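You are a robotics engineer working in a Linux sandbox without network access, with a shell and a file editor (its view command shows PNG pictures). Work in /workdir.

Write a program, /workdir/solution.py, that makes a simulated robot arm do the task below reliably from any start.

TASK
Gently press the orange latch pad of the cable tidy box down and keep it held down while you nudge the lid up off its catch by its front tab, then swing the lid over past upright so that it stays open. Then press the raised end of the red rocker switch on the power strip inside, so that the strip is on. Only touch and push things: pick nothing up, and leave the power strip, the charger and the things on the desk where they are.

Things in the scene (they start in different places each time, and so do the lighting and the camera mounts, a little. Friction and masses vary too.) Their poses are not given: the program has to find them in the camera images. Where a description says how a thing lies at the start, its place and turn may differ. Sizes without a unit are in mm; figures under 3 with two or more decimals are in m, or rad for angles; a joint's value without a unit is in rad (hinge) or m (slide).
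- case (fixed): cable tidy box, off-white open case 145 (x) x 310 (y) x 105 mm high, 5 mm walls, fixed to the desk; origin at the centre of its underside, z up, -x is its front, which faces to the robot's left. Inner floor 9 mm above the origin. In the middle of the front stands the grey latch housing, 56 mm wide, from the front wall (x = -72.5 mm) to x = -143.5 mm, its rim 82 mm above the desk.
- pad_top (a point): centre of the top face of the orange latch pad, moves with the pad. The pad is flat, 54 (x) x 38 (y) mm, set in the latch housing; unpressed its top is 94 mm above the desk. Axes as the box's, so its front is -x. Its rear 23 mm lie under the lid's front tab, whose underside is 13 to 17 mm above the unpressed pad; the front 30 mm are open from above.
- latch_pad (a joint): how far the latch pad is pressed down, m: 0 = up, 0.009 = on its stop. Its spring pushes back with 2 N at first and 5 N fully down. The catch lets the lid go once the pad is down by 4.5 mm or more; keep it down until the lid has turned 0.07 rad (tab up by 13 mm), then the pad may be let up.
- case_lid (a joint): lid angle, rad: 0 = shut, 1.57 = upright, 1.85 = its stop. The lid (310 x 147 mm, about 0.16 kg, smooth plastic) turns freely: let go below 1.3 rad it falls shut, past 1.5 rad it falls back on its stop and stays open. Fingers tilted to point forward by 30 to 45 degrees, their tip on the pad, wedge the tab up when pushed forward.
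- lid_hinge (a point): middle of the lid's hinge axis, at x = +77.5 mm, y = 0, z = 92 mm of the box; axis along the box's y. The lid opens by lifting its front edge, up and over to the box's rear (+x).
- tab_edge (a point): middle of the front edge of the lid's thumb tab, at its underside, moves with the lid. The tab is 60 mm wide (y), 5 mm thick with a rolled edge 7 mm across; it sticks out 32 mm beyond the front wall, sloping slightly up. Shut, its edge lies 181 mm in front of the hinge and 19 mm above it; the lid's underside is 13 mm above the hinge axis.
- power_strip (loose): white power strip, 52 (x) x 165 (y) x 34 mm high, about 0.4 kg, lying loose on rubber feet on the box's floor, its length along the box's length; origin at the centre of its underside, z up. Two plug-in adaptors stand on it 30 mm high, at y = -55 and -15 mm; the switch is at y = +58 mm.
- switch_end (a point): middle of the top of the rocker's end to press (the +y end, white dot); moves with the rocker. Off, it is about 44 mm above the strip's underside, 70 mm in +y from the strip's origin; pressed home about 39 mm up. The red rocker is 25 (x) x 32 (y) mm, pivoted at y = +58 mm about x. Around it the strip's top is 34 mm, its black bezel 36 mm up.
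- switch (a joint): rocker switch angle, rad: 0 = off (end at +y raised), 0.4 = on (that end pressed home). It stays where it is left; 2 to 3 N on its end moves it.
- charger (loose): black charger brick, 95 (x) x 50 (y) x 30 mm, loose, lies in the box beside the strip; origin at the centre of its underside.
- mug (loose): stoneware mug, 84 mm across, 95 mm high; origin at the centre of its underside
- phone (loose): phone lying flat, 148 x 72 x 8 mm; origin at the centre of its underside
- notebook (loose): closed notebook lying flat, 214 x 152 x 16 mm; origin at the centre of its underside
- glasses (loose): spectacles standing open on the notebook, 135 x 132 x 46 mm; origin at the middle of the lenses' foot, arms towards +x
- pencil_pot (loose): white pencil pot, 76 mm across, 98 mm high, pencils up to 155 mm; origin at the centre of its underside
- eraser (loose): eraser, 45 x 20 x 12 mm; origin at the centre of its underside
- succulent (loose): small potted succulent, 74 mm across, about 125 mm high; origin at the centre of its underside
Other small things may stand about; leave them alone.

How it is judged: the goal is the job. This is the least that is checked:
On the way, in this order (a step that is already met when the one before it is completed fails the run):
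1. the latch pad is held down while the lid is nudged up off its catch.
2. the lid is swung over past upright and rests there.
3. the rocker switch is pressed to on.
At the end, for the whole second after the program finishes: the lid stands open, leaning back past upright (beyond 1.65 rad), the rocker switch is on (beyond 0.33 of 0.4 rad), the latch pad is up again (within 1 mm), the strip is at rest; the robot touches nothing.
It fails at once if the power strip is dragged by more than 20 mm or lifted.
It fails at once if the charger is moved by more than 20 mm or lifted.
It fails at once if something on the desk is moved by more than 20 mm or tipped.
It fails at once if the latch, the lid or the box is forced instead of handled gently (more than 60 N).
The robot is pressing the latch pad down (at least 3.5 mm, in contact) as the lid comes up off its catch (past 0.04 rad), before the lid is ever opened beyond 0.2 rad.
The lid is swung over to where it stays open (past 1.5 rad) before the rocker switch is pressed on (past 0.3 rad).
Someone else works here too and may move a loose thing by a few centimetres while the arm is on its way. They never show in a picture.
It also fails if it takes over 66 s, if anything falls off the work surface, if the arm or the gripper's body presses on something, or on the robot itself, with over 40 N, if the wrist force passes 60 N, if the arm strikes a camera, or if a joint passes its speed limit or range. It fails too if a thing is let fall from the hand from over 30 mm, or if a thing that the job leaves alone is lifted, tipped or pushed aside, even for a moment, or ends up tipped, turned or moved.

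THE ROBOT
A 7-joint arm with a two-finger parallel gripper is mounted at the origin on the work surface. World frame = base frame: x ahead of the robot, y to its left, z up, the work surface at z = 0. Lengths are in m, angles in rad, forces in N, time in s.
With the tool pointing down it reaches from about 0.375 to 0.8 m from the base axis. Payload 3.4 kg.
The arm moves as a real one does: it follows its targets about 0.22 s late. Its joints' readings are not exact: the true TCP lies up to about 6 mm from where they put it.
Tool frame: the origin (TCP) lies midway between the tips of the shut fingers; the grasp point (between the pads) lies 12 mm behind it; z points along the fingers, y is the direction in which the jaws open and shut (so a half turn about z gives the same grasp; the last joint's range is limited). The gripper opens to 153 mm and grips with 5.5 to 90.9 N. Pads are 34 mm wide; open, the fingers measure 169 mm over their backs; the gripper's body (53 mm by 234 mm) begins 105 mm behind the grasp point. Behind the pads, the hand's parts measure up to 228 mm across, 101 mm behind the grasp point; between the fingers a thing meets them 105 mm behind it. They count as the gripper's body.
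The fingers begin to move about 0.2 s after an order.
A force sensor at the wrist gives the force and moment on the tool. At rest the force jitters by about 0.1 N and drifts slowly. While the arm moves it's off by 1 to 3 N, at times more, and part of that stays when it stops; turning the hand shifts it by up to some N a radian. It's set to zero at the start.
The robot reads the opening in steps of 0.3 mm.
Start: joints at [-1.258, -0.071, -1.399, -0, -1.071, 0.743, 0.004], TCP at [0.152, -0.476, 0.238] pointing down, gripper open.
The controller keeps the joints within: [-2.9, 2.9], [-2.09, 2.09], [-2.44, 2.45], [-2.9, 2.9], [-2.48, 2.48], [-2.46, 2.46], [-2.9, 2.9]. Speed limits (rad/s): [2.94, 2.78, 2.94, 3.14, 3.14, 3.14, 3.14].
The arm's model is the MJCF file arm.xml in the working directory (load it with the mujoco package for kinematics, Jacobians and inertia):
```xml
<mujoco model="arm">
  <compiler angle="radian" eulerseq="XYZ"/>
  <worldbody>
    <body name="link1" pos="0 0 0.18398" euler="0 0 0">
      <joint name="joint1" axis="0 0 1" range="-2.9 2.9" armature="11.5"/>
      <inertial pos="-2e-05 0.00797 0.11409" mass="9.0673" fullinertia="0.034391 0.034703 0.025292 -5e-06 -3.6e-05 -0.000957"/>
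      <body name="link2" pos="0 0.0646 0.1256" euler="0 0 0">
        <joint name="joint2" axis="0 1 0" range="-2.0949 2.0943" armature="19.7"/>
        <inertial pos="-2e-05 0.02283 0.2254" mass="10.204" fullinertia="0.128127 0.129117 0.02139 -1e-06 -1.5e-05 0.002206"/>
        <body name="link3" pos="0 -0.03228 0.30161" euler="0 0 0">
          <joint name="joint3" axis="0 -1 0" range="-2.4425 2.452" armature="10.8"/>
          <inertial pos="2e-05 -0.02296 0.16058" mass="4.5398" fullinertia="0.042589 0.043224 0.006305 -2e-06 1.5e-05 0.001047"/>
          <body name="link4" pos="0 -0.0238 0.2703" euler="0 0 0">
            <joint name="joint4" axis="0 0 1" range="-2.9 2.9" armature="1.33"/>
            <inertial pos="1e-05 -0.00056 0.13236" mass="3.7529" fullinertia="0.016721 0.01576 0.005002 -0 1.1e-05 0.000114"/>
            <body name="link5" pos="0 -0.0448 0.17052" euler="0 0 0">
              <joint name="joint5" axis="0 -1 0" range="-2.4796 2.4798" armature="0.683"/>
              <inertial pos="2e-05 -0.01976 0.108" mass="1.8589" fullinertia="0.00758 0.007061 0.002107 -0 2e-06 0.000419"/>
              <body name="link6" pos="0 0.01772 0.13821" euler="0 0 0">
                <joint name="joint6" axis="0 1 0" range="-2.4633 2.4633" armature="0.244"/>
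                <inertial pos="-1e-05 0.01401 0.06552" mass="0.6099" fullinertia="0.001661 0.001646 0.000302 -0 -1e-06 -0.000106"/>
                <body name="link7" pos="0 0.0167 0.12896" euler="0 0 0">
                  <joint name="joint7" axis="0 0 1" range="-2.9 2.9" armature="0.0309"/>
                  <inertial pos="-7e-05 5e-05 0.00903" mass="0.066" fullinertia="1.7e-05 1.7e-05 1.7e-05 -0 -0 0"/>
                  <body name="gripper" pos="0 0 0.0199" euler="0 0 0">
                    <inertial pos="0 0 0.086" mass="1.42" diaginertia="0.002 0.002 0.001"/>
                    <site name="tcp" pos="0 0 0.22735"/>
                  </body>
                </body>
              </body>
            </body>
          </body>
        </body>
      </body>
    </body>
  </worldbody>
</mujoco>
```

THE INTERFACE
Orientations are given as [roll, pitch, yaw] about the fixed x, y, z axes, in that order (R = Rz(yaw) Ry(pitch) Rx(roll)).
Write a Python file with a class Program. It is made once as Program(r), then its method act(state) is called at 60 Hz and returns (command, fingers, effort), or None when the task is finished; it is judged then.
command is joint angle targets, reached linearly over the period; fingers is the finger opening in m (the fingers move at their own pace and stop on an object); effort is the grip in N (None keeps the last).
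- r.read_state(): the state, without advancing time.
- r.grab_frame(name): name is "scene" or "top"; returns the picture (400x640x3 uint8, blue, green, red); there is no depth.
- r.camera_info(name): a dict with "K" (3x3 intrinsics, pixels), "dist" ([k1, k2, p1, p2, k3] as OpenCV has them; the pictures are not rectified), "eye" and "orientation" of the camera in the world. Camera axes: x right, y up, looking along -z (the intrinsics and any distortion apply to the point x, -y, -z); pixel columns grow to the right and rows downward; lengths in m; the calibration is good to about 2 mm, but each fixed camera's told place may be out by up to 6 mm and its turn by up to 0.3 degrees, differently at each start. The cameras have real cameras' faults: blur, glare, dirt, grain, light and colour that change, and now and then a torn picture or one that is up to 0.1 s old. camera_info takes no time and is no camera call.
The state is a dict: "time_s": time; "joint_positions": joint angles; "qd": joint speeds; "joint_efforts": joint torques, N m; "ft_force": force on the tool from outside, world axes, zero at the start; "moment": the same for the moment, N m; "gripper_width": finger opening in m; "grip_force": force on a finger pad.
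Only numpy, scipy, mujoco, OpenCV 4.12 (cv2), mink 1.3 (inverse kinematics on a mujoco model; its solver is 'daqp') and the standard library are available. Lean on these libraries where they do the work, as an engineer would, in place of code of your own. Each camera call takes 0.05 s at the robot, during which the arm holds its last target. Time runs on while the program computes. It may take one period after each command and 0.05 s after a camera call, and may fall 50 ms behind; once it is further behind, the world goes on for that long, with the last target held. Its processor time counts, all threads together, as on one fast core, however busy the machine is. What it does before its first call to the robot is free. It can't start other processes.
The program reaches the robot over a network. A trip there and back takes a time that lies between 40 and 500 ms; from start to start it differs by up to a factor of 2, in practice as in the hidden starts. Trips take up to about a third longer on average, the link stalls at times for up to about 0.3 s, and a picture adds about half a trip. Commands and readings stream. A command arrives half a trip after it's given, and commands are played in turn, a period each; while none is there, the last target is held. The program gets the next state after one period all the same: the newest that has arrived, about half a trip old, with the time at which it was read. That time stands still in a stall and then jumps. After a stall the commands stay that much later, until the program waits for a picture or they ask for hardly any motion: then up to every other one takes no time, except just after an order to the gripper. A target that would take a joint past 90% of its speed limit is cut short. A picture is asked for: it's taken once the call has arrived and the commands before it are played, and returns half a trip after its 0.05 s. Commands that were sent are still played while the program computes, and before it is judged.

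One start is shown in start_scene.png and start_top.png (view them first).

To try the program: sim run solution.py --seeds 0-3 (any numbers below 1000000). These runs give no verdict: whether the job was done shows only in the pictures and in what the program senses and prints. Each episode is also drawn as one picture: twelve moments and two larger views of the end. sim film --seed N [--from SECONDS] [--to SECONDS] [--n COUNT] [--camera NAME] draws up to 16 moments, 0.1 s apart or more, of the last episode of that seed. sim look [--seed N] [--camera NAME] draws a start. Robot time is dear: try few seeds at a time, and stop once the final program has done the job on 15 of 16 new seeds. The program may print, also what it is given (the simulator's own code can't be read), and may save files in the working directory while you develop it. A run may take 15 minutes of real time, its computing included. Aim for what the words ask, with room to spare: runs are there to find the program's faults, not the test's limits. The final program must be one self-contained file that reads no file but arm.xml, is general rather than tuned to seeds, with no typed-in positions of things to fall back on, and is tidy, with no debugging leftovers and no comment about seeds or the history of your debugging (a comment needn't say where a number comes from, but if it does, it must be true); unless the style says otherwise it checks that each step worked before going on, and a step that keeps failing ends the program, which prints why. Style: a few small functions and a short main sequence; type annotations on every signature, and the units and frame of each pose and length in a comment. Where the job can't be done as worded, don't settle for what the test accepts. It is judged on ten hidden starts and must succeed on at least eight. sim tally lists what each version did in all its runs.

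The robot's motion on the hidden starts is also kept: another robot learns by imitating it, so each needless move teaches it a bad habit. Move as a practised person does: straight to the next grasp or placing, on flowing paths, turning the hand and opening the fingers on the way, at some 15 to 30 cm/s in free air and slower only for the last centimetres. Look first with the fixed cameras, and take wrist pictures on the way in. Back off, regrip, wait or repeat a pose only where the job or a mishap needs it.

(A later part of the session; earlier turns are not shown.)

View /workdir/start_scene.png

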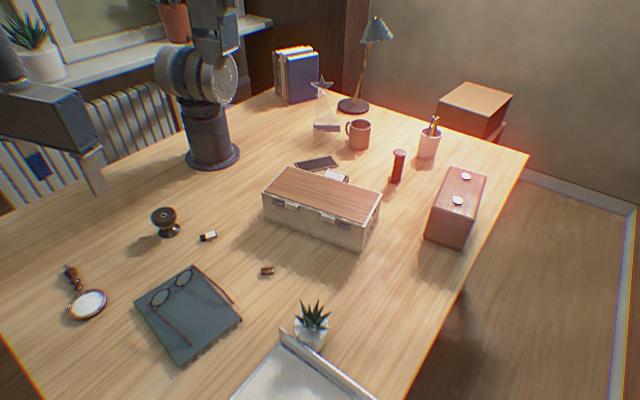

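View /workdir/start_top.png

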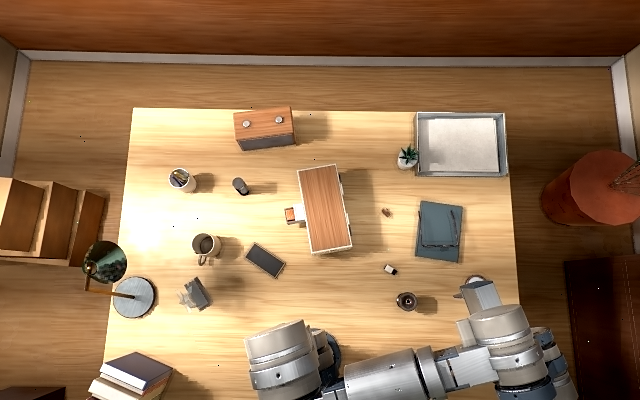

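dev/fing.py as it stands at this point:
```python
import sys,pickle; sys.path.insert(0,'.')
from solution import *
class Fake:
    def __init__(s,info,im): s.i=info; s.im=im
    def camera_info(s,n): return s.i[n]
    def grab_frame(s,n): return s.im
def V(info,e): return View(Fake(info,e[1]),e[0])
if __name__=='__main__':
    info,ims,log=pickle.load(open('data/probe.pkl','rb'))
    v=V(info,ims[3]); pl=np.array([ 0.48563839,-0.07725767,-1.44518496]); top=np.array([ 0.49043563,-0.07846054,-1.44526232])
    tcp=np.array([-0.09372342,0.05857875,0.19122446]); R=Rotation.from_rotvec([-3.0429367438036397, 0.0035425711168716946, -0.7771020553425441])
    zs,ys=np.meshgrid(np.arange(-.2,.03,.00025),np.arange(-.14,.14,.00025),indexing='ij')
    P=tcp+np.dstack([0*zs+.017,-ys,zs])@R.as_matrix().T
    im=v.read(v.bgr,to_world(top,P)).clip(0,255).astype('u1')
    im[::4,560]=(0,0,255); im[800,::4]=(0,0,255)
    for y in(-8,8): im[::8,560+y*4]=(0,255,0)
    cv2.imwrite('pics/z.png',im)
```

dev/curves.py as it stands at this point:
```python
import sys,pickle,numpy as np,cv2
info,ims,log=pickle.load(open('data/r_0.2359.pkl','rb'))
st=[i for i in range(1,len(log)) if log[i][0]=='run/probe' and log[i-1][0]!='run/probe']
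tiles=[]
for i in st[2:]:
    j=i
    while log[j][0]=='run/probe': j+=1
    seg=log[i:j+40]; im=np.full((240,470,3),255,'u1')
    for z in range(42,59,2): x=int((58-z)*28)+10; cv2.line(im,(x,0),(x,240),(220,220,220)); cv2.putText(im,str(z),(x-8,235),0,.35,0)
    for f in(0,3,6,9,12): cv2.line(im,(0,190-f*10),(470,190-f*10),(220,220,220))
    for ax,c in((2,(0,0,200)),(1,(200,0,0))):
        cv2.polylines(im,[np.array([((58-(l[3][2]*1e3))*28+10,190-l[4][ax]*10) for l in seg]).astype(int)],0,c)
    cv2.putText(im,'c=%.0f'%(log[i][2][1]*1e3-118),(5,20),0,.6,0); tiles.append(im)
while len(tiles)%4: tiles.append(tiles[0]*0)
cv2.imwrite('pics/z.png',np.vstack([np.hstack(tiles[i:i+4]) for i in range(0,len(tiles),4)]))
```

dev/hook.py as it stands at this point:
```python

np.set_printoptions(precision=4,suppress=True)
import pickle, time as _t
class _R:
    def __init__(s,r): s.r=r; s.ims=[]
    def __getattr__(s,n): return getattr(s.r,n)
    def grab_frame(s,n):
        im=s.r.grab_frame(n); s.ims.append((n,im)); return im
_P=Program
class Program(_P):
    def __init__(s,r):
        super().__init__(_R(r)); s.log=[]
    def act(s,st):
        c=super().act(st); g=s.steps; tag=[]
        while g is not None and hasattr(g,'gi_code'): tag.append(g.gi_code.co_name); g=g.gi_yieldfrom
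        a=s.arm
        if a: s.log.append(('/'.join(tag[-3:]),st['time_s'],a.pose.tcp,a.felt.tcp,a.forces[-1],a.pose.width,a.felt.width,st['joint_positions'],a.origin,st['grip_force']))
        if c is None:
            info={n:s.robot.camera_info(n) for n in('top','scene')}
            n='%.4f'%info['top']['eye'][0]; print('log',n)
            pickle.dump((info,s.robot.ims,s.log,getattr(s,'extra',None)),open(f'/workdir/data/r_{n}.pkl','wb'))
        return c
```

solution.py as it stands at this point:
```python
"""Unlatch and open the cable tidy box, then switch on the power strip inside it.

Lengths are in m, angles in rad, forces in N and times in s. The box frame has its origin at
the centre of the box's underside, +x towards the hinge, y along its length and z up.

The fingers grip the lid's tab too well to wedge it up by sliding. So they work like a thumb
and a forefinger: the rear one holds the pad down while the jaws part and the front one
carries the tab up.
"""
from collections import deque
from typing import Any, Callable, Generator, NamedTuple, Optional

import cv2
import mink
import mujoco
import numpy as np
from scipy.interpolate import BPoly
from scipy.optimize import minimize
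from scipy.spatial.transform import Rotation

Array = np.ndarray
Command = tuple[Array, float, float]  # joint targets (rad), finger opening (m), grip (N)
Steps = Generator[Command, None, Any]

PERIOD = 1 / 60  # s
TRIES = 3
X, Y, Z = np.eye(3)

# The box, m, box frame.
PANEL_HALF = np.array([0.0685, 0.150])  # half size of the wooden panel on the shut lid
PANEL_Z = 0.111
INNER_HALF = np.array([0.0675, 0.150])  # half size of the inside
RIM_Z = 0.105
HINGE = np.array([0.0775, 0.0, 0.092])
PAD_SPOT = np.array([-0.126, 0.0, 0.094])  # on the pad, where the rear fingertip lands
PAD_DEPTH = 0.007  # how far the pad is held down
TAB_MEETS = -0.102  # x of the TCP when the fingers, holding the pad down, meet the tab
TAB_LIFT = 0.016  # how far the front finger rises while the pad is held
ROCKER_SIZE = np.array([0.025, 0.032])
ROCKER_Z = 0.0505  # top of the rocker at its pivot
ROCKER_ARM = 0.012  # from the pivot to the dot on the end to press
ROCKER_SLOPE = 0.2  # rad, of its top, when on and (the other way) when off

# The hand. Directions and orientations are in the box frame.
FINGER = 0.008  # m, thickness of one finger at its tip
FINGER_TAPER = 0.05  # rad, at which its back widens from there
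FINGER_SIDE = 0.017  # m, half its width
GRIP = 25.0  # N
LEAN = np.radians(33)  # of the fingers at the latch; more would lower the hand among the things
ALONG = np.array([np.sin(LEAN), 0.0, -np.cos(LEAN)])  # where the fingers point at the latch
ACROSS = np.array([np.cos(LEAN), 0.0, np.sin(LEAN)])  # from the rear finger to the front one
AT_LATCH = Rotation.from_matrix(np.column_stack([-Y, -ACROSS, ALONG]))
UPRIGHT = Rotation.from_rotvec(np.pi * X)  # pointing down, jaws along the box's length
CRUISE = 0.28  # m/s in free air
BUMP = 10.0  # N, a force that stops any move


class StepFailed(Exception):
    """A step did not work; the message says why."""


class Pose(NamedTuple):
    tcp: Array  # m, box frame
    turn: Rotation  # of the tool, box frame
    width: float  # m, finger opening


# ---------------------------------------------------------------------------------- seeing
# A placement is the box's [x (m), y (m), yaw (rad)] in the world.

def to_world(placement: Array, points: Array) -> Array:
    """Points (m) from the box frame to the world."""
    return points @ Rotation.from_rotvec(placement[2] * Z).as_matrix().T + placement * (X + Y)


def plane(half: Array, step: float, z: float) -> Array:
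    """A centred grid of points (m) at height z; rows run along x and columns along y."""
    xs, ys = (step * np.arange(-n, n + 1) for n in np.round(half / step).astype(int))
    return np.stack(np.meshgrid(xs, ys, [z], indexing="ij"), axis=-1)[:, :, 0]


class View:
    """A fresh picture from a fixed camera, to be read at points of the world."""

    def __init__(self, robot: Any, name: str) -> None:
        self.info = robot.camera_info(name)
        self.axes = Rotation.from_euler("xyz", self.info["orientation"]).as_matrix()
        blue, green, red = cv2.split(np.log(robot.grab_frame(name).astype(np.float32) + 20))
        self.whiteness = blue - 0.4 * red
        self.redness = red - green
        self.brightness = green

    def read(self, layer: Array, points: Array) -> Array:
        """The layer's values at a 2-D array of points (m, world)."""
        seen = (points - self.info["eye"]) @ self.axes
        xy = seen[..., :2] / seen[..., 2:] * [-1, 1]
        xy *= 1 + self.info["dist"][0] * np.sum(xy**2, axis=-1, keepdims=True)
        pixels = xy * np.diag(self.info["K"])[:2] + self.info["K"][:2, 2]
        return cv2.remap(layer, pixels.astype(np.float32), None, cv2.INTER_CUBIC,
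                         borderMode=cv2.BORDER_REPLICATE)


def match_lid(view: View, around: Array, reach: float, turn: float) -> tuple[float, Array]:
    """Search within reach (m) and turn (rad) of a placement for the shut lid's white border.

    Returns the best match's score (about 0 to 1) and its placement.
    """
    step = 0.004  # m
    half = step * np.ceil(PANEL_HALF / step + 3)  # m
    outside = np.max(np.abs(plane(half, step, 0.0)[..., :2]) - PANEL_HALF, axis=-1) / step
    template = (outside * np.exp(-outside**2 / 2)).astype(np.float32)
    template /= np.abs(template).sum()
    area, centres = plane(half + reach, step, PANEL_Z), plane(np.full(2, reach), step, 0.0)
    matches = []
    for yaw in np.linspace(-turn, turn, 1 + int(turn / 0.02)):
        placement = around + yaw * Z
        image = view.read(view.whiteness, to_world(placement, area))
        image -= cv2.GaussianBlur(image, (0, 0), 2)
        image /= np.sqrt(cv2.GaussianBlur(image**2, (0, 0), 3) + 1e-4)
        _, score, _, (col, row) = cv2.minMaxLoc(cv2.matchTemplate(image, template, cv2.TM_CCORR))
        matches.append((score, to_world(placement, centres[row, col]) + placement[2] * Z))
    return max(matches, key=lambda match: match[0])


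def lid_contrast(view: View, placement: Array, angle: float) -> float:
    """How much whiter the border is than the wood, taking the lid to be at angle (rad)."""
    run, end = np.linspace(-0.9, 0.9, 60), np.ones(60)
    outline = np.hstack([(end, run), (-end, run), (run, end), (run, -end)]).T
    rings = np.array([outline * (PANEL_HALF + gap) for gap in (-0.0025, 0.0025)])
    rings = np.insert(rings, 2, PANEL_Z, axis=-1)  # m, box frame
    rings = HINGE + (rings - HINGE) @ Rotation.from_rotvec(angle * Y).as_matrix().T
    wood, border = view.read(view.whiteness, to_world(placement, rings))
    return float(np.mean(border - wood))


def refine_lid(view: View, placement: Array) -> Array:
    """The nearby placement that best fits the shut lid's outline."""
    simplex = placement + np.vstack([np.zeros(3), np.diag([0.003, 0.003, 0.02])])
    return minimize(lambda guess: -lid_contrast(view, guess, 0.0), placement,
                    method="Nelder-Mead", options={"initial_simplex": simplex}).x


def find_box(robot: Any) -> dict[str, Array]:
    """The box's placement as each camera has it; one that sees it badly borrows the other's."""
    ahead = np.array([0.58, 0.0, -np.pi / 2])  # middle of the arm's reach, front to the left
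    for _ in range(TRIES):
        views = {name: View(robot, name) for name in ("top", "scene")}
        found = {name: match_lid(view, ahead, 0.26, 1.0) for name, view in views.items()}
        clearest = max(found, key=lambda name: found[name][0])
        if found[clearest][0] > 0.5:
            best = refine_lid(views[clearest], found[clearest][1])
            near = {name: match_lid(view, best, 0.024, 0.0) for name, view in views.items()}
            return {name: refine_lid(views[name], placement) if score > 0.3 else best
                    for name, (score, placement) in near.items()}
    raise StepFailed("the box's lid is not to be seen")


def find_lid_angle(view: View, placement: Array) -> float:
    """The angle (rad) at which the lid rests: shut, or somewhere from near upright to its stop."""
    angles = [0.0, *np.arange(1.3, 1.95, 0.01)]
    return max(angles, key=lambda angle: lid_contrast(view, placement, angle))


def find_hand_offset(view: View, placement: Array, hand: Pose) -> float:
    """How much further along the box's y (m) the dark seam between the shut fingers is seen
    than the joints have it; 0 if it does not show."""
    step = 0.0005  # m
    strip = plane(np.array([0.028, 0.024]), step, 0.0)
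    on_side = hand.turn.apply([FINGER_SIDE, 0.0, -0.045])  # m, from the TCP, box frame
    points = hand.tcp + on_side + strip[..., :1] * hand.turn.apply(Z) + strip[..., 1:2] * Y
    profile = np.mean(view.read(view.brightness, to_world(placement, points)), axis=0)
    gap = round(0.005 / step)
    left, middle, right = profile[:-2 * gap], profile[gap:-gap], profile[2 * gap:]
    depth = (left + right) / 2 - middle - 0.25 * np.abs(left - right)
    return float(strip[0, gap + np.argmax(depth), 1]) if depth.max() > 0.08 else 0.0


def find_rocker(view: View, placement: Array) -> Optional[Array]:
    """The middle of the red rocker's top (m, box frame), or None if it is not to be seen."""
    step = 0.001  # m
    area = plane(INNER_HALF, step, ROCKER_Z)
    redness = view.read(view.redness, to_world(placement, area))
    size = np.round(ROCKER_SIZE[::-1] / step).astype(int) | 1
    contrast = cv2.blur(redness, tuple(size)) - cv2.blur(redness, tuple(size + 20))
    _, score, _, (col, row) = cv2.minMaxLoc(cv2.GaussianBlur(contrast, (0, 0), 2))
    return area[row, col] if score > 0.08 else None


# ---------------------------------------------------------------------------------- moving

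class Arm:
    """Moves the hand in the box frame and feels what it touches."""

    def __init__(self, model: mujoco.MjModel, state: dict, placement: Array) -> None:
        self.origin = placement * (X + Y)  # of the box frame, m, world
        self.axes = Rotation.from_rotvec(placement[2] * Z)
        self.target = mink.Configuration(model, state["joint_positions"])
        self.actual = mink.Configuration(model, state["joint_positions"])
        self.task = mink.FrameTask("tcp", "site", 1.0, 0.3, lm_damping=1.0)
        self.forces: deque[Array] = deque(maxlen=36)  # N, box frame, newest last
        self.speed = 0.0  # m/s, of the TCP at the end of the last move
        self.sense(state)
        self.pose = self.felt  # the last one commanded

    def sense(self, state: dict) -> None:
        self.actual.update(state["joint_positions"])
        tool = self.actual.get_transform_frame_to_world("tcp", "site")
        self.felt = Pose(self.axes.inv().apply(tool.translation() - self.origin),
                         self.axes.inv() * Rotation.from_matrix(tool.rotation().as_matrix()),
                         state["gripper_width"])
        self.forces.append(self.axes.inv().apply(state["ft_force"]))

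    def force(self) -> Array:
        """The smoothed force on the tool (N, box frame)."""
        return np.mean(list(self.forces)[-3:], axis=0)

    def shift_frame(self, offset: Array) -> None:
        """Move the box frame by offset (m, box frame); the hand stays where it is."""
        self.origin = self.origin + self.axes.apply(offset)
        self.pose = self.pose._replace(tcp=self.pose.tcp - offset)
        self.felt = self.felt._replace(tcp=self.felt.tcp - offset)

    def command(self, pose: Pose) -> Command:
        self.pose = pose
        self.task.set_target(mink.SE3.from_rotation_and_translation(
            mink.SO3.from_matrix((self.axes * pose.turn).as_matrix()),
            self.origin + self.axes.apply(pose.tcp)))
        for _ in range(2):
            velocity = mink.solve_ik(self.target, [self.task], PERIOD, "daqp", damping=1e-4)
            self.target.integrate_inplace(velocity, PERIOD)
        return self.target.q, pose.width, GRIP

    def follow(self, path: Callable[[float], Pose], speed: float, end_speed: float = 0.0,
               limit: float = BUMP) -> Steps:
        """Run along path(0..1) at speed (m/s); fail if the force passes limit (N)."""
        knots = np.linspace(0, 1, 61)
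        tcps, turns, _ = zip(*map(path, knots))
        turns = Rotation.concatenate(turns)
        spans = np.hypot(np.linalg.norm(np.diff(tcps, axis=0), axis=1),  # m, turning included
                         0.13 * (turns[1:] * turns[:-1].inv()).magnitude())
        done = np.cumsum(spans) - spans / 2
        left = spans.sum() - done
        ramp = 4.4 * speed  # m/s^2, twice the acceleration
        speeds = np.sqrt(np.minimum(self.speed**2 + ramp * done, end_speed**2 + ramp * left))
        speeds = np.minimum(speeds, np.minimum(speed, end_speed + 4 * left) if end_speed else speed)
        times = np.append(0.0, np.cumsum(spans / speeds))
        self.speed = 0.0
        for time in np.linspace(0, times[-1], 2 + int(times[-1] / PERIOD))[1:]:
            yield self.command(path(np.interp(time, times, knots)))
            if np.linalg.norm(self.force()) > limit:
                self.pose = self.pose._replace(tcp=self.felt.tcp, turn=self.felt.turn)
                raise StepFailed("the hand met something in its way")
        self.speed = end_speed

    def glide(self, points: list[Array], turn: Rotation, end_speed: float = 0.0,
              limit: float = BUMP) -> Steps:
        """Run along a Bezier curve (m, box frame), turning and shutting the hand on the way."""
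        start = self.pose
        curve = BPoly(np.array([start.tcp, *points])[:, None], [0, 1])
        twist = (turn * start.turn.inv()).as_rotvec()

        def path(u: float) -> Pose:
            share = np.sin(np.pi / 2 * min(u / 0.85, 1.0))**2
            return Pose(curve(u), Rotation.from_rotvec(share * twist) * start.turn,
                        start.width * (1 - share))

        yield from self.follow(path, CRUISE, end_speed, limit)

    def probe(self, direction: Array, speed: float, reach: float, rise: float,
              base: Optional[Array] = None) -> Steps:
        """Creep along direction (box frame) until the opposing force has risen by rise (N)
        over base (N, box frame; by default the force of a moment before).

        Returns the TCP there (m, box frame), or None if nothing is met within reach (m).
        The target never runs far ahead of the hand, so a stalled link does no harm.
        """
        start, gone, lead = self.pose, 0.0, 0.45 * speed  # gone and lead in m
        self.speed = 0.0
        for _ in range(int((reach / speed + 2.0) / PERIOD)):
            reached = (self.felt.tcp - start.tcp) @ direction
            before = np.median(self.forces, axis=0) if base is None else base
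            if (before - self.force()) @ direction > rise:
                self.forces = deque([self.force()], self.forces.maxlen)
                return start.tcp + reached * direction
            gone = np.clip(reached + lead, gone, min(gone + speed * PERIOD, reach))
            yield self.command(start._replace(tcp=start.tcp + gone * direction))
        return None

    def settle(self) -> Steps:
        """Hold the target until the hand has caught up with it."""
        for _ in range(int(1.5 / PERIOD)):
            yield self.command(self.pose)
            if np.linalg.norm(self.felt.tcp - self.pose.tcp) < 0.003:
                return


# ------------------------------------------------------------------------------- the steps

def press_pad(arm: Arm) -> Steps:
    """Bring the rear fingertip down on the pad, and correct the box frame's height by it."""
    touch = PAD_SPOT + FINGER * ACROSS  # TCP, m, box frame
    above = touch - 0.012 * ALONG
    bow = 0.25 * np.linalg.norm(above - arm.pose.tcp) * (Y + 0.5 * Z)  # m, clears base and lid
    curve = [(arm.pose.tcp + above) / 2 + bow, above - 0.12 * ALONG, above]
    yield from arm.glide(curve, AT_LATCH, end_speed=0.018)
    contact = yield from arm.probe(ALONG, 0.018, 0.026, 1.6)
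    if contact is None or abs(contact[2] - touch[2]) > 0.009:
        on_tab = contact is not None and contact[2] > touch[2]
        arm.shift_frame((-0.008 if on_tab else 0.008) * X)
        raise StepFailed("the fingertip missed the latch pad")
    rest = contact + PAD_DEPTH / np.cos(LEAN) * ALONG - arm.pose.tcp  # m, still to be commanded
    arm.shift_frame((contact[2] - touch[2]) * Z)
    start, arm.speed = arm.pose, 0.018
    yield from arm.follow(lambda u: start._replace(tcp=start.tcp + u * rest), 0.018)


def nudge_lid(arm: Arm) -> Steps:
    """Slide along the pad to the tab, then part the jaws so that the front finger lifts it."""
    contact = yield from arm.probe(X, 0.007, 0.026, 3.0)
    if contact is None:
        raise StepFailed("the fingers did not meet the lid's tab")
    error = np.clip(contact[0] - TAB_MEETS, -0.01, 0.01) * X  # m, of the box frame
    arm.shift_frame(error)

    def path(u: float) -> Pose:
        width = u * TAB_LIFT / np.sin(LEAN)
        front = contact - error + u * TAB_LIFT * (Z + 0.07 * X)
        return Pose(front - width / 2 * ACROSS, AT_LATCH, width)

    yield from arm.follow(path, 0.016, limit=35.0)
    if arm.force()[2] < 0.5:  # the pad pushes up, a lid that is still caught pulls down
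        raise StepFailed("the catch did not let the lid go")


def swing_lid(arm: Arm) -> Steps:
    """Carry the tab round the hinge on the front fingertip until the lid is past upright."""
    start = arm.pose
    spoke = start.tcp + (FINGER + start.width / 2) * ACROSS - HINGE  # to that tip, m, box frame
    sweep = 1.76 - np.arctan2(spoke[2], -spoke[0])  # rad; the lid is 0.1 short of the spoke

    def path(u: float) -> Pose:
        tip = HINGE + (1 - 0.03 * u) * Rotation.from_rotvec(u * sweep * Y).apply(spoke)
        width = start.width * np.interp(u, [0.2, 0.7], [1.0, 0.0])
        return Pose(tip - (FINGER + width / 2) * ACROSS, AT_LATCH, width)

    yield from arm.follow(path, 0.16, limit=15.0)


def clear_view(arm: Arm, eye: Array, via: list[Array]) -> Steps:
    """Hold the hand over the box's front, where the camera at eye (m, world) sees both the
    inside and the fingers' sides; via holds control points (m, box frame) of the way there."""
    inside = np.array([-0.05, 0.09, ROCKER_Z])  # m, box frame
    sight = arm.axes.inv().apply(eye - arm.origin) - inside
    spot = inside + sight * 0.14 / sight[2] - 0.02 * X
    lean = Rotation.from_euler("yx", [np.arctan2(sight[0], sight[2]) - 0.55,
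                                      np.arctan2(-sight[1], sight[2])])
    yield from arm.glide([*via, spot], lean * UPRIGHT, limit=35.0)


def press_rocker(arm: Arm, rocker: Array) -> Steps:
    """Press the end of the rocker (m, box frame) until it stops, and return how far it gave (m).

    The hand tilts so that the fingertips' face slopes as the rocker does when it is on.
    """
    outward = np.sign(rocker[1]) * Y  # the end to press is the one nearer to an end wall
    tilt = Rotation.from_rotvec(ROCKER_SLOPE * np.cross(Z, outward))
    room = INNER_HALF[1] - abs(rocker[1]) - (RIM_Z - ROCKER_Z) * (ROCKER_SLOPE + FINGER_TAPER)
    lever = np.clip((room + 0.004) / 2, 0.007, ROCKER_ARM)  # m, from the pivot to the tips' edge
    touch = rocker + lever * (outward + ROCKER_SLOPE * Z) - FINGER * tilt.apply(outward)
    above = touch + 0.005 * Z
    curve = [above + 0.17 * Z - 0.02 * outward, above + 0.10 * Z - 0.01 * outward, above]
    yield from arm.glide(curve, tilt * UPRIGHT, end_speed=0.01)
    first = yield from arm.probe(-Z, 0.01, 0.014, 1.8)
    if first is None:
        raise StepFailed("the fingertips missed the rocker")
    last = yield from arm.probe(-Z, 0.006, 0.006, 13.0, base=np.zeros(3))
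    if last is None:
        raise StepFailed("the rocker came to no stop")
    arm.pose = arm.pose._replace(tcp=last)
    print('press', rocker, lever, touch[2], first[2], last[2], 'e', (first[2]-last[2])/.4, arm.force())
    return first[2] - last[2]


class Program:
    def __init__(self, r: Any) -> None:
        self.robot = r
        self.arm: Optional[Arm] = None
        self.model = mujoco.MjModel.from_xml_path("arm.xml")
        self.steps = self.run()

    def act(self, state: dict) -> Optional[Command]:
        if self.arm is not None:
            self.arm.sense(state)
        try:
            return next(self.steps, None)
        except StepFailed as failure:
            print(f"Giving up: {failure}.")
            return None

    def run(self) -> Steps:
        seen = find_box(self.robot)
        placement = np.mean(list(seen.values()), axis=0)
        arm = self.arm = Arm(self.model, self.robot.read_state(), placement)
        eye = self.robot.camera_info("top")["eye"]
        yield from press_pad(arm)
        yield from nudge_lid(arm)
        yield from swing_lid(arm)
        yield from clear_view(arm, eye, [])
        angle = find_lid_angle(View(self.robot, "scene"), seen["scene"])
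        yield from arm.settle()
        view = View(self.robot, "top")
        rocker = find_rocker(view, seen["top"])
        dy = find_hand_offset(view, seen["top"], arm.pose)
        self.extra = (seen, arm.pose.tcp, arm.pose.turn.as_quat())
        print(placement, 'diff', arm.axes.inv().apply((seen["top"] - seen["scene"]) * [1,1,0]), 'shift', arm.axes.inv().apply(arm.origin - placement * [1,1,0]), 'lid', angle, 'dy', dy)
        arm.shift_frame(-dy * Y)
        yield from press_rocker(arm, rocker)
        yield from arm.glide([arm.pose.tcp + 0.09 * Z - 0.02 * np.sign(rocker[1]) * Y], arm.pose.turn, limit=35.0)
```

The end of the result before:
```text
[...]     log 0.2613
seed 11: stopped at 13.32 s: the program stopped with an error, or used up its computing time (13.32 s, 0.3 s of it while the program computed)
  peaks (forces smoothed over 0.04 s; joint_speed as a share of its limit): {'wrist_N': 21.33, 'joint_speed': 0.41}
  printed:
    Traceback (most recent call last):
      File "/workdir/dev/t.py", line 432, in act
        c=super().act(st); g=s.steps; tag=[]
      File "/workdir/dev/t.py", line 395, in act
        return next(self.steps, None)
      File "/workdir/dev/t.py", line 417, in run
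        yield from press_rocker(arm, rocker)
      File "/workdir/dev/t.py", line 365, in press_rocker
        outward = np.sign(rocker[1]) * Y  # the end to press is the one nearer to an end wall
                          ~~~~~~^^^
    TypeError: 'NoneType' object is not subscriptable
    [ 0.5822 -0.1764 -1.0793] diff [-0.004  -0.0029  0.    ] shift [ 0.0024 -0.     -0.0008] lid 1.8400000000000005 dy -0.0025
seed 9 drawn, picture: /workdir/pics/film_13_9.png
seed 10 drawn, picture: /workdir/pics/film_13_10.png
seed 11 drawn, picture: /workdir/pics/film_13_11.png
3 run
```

```bash
cd /workdir; cat > dev/tiles.py <<'E'
import sys,glob,os; sys.path.insert(0,'dev')
from fing import *
T=[]
for f in sorted(glob.glob('data/r_*'),key=os.path.getmtime)[-int(sys.argv[1]):]:
    info,ims,log,ex=pickle.load(open(f,'rb'))
    if ex is None: continue
    e=[i for i in ims if i[0]=='top'][1]; v=V(info,e)
    im=v.read(e[1].astype('f'),to_world(ex[0]['top'],plane(np.array([.12,.16]),.0005,ROCKER_Z)-.04*X)).clip(0,255).astype('u1')
    r=find_rocker(v,ex[0]['top'])
    if r is not None: cv2.drawMarker(im,(int(r[1]*2000+320),int(r[0]*2000+320)),(0,255,0),0,14)
    im[::4,620]=(255,0,0); cv2.putText(im,f[7:13],(5,20),0,.6,(255,0,0)); T.append(im)
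while len(T)%3: T.append(T[0]*0)
cv2.imwrite('pics/z.png',np.vstack([np.hstack(T[i:i+3]) for i in range(0,len(T),3)]))
E
python dev/tiles.py 2
```

View /workdir/pics/z.png

View /workdir/pics/film_13_11.png

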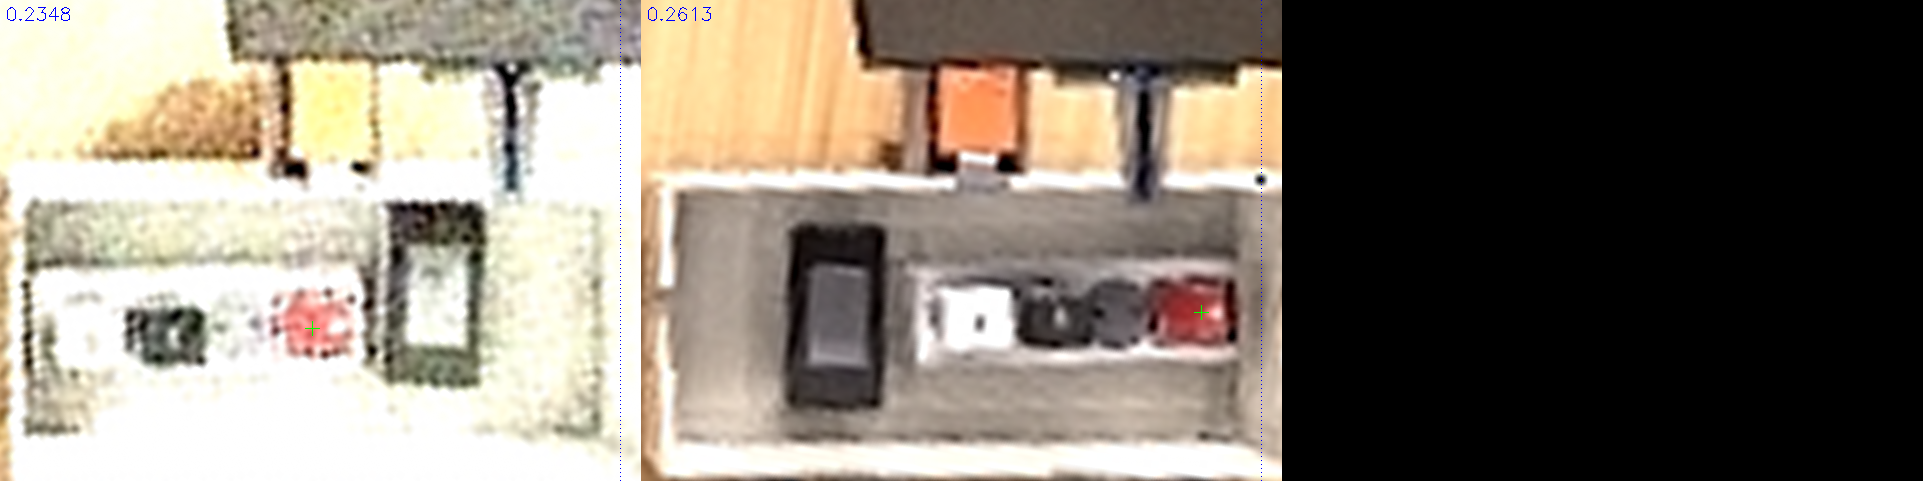

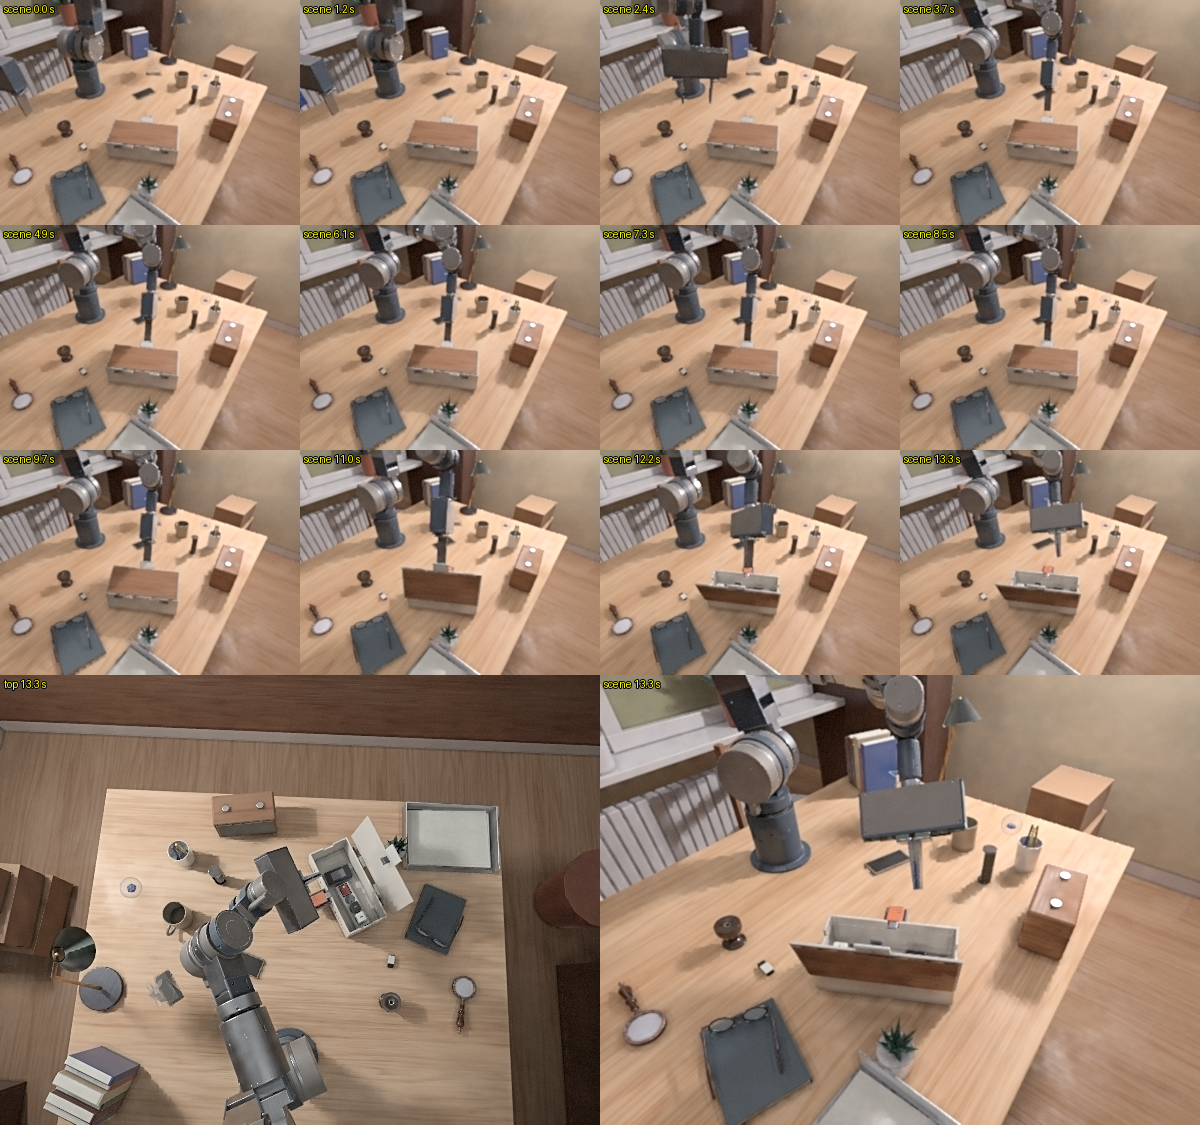

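```bash
cd /workdir; python - <<'E'
s=open('solution.py').read()
def rep(a,b):
    global s
    assert s.count(a)>=1,a
    s=s.replace(a,b)
rep("np.sign(rocker[1])","np.sign(rocker[1] + 0.02)")
rep("    return area[row, col] if score > 0.08 else None\n",'''    print('score', score, area[row, col])
    if score < 0.01:
        return None
    near = area[row, col] + plane(np.array([0.004, 0.006]), 0.0005, 0.002) + 0.010 * Y
    b = cv2.GaussianBlur(view.read(view.brightness, to_world(placement, near)), (0, 0), 2)
    _, score, _, (col, row) = cv2.minMaxLoc(b)
    return near[row, col] - [0, ROCKER_ARM, 0.002]
''')
open('solution.py','w').write(s)
h=open('dev/hook.py').read().replace("        c=super().act(st); g=","        try: c=super().act(st)\n        except Exception as e: print('EXC',repr(e)); c=None\n        g=")
open('dev/hook.py','w').write(h)
E
cat solution.py dev/hook.py > dev/t.py; for s in 11 18 0-1 4-5; do sim run dev/t.py --seeds $s | grep -v -e drawn -e printed -e ' run$'; done;  python dev/tiles.py 8
```

View /workdir/pics/z.png

```text
seed 11: ran (19.25 s, 0.3 s of it while the program computed)
  peaks (forces smoothed over 0.04 s; joint_speed as a share of its limit): {'wrist_N': 21.33, 'joint_speed': 0.57}
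    score 0.07336132973432541 [-0.007  -0.002   0.0505]
    [ 0.5822 -0.1764 -1.0793] diff [-0.004  -0.0029  0.    ] shift [ 0.0024 -0.     -0.0008] lid 1.8400000000000005 dy -0.0025
    press [-0.0075 -0.0035  0.0505] 0.012 0.05448935464636049 0.054376321684924914 0.04921867482649146 e 0.012894117146083628 [-3.0752  6.0631 13.1629]
    log 0.2314
seed 18: ran (20.09 s, 0.3 s of it while the program computed)
  peaks (forces smoothed over 0.04 s; joint_speed as a share of its limit): {'wrist_N': 20.45, 'joint_speed': 0.55}
    score 0.16833224892616272 [-0.008  -0.006   0.0505]
    [ 0.6322 -0.0542 -1.0803] diff [-0.0052  0.0028  0.    ] shift [ 0.0026  0.     -0.0012] lid 1.8400000000000005 dy 0.001
    press [-0.004  -0.0055  0.0505] 0.012 0.05448935464636049 0.05488011728289637 0.049667335302900205 e 0.013031954949990418 [ 0.0402  4.6517 13.4687]
    log 0.2451
seed 0: ran (19.47 s, 0.3 s of it while the program computed)
  peaks (forces smoothed over 0.04 s; joint_speed as a share of its limit): {'wrist_N': 20.41, 'joint_speed': 0.51}
    score 0.13586965203285217 [0.001  0.115  0.0505]
    [ 0.4506 -0.0047 -1.4943] diff [0.0058 0.0114 0.    ] shift [ 0.0058  0.     -0.0009] lid 1.8500000000000005 dy -0.0015
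    press [-0.003   0.115   0.0505] 0.012 0.05448935464636049 0.05386946738226871 0.04927843059906008 e 0.011477591958021574 [ 1.3525  3.8532 13.3162]
    log 0.2420
seed 1: ran (19.76 s, 0.3 s of it while the program computed)
  peaks (forces smoothed over 0.04 s; joint_speed as a share of its limit): {'wrist_N': 18.17, 'joint_speed': 0.63}
    score 0.195753812789917 [0.     0.117  0.0505]
    [ 0.5428  0.0585 -0.9245] diff [-0.0135  0.0022  0.    ] shift [ 0.0066  0.     -0.0009] lid 1.8400000000000005 dy 0.0015
    press [0.     0.1155 0.0505] 0.012 0.05448935464636049 0.05465716992901798 0.04931112949278607 e 0.01336510109057977 [-2.3353  5.1729 13.0095]
    log 0.2245
seed 4: ran (20.47 s, 0.3 s of it while the program computed)
  peaks (forces smoothed over 0.04 s; joint_speed as a share of its limit): {'wrist_N': 19.01, 'joint_speed': 0.53}
    score 0.2524194121360779 [0.003  0.119  0.0505]
    [ 0.5031  0.0532 -1.4551] diff [0.0059 0.002  0.    ] shift [ 0.0045  0.     -0.0008] lid 1.8400000000000005 dy -0.006500000000000001
    press [0.007  0.1145 0.0505] 0.012 0.05448935464636049 0.05383491247198363 0.04923265870184651 e 0.011505634425342803 [-0.3011  6.2841 13.1808]
    log 0.2255
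seed 5: ran (19.99 s, 0.34 s of it while the program computed)
  peaks (forces smoothed over 0.04 s; joint_speed as a share of its limit): {'wrist_N': 21.63, 'joint_speed': 0.48}
    score 0.20902982354164124 [-0.011  -0.006   0.0505]
    [ 0.5659 -0.0228 -1.3303] diff [-0.0006 -0.0006  0.    ] shift [ 0.0022 -0.     -0.0011] lid 1.8400000000000005 dy -0.001
    press [-0.0085 -0.004   0.0505] 0.012 0.05448935464636049 0.05486943030763909 0.04942314560337961 e 0.0136157117606487 [ 0.2597  4.9442 13.09  ]
    log 0.2344
score 0.1846562623977661 [ 0.004  -0.004   0.0505]
score 0.2609824538230896 [-0.004   0.12    0.0505]
score 0.07336132973432541 [-0.007  -0.002   0.0505]
score 0.16833224892616272 [-0.008  -0.006   0.0505]
score 0.13586965203285217 [0.001  0.115  0.0505]
score 0.195753812789917 [0.     0.117  0.0505]
score 0.20902982354164124 [-0.011  -0.006   0.0505]
score 0.2524194121360779 [0.003  0.119  0.0505]
```

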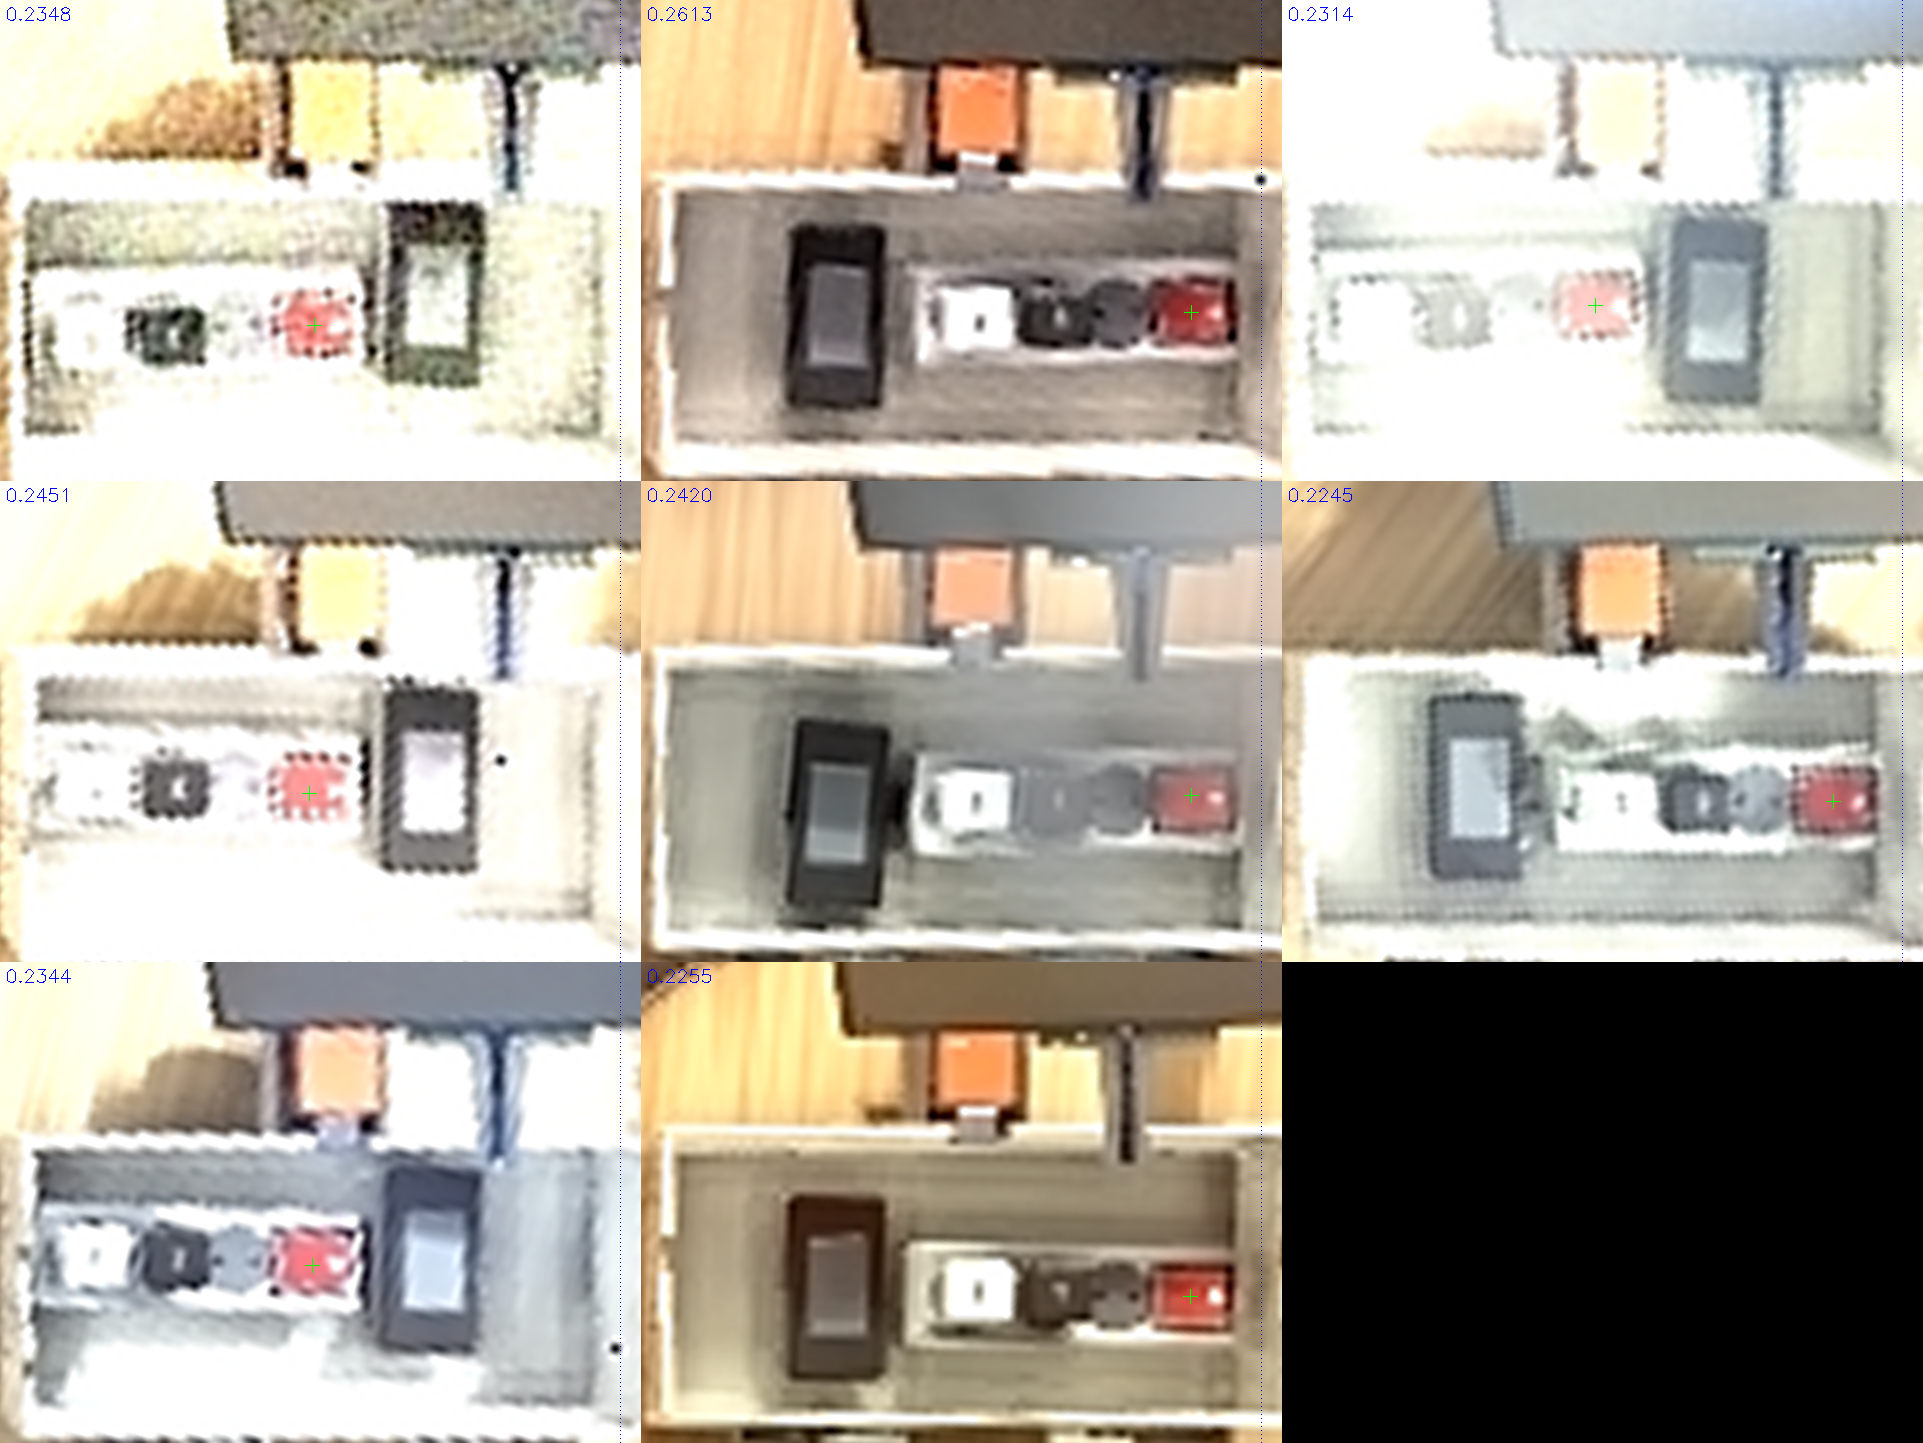

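```bash
cd /workdir; cat > dev/an.py <<'E'
import sys,glob,os,io,contextlib; sys.path.insert(0,'dev')
from fing import *
np.set_printoptions(precision=1,suppress=True,linewidth=200)
for f in sorted(glob.glob('data/r_*'),key=os.path.getmtime):
    info,ims,log,ex=pickle.load(open(f,'rb'))
    e=[i for i in ims if i[0]=='top'][1]; v=V(info,e); pl=ex[0]['top']
    with contextlib.redirect_stdout(io.StringIO()): r=find_rocker(v,pl)
    area=plane(INNER_HALF,.001,ROCKER_Z); b,g,rr=cv2.split(e[1].astype('f'))
    red=v.read(rr-g,to_world(pl,area)); c=cv2.GaussianBlur(cv2.blur(red,(33,25)),(0,0),2); c-=np.median(c)
    _,sc,_,(j,i)=cv2.minMaxLoc(c); c2=c.copy(); c2[max(0,i-28):i+28,max(0,j-36):j+36]=0
    hand=Pose(ex[1],Rotation.from_quat(ex[2]),0); step=.0005
    strip = plane(np.array([0.028, 0.024]), step, 0.0)
    pts = hand.tcp + hand.turn.apply([FINGER_SIDE, 0.0, -0.045]) + strip[..., :1] * hand.turn.apply(Z) + strip[..., 1:2] * Y
    p=np.mean(v.read(v.brightness,to_world(pl,pts)),0); l,m,h=p[:-20],p[10:-10],p[20:]; d=(l+h)/2-m-.25*abs(l-h); k=d.argmax(); d2=d.copy(); d2[max(0,k-8):k+8]=0
    vs=V(info,[i for i in ims if i[0]=='scene'][1]); A=np.r_[0,np.arange(1.3,1.95,.01)]; C=np.array([lid_contrast(vs,ex[0]['scene'],a) for a in A])
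    v0=[match_lid(V(info,i),ex[0][i[0]],.024,0)[0] for i in ims[:2]]
    print(f[7:13],'dot',r[:2]*1e3,'lin',area[i,j,:2]*1e3,'%.0f/%.0f seam %.2f/%.2f lid %.2f/%.2f/%.2f match %.2f %.2f'%(sc,c2.max(),d.max(),d2.max(),C.max(),C[1:35].max(),C[0],*v0))
    F=np.array([l[4] for l in log]); F=np.linalg.norm((F[:-2]+F[1:-1]+F[2:])/3,axis=1); out={}
    for l,x in zip(log[2:],F): out[l[0]]=max(out.get(l[0],0),x)
    n=[l for l in log if ('nudge_lid/follow' in l[0] or 'swing' in l[0]) and l[3][2]+l[6]/2*np.sin(LEAN)<.0914+.0145]
    print('     ',' '.join('%s %.0f'%(k[4:10],x) for k,x in out.items()),'| min pad depth %.1f'%min(94-(l[3][2]-(l[6]/2+FINGER)*np.sin(LEAN))*1e3 for l in n),'minFz %.1f'%min(l[4][2] for l in n))
E
python dev/an.py; sim tally | tail -3
```

```text
0.2348 dot [ 2.5 -3. ] lin [ 3. -3.] 72/8 seam 1.22/0.02 lid 0.35/0.08/-0.02 match 0.70 0.92
      s_pad/ 2 press_ 1 press_ 5 nudge_ 8 nudge_ 21 swing_ 5 r_view 2 settle 2 s_rock 2 press_ 13 glide/ 30  2 | min pad depth 6.2 minFz 2.3
0.2613 dot [ -4. 115.] lin [ -3. 116.] 69/6 seam 1.63/0.00 lid 0.23/0.05/0.00 match 0.77 0.81
      s_pad/ 2 press_ 1 press_ 3 nudge_ 9 nudge_ 21 swing_ 6 r_view 2 settle 1 s_rock 3 press_ 13 glide/ 19  0 | min pad depth 6.3 minFz 3.2
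0.2314 dot [-7.5 -3.5] lin [-7. -3.] 37/3 seam 0.54/0.00 lid 0.35/0.09/-0.10 match 0.75 0.81
      s_pad/ 2 press_ 1 press_ 4 nudge_ 9 nudge_ 22 swing_ 5 r_view 2 settle 1 s_rock 3 press_ 14 glide/ 22  1 | min pad depth 6.3 minFz 2.4
0.2451 dot [-4.  -5.5] lin [-8. -6.] 67/4 seam 0.93/0.00 lid 0.16/0.07/-0.03 match 0.47 0.70
      s_pad/ 2 press_ 2 press_ 4 nudge_ 8 nudge_ 19 swing_ 6 r_view 2 settle 1 s_rock 3 press_ 13 glide/ 21  1 | min pad depth 6.3 minFz 3.4
0.2420 dot [ -3. 115.] lin [  0. 117.] 50/7 seam 0.28/0.00 lid 0.21/0.02/-0.04 match 0.85 0.91
      s_pad/ 2 press_ 2 press_ 4 nudge_ 8 nudge_ 14 swing_ 6 r_view 3 settle 2 s_rock 3 press_ 13 glide/ 21  2 | min pad depth 6.3 minFz 2.6
0.2245 dot [  0.  115.5] lin [  0. 116.] 67/6 seam 0.48/0.07 lid 0.17/0.05/-0.04 match 0.75 0.68
      s_pad/ 3 press_ 2 press_ 6 nudge_ 9 nudge_ 19 swing_ 5 r_view 3 settle 3 s_rock 3 press_ 13 glide/ 19  1 | min pad depth 6.3 minFz 2.8
0.2344 dot [-8.5 -4. ] lin [-11.  -5.] 85/5 seam 0.84/0.01 lid 0.36/0.07/-0.04 match 0.62 0.78
      s_pad/ 2 press_ 2 press_ 4 nudge_ 8 nudge_ 17 swing_ 6 r_view 1 settle 0 s_rock 2 press_ 13 glide/ 22  2 | min pad depth 6.2 minFz 2.4
0.2255 dot [  7.  114.5] lin [  8. 115.] 77/11 seam 1.04/0.02 lid 0.23/0.04/-0.06 match 0.68 0.78
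      s_pad/ 2 press_ 1 press_ 4 nudge_ 8 nudge_ 16 swing_ 5 r_view 2 settle 2 s_rock 3 press_ 14 glide/ 19  1 | min pad depth 6.3 minFz 3.1
version 8, dev/t.py: 3 runs, on seeds 9-11; peak wrist force 29 N, highest fall 0 mm, largest shift of a thing to be left alone 0 mm
version 9, dev/t.py: 6 runs, on seeds 0-1,4-5,11,18; peak wrist force 22 N, highest fall 0 mm, largest shift of a thing to be left alone 0 mm
The program as it stands hasn't run.
```

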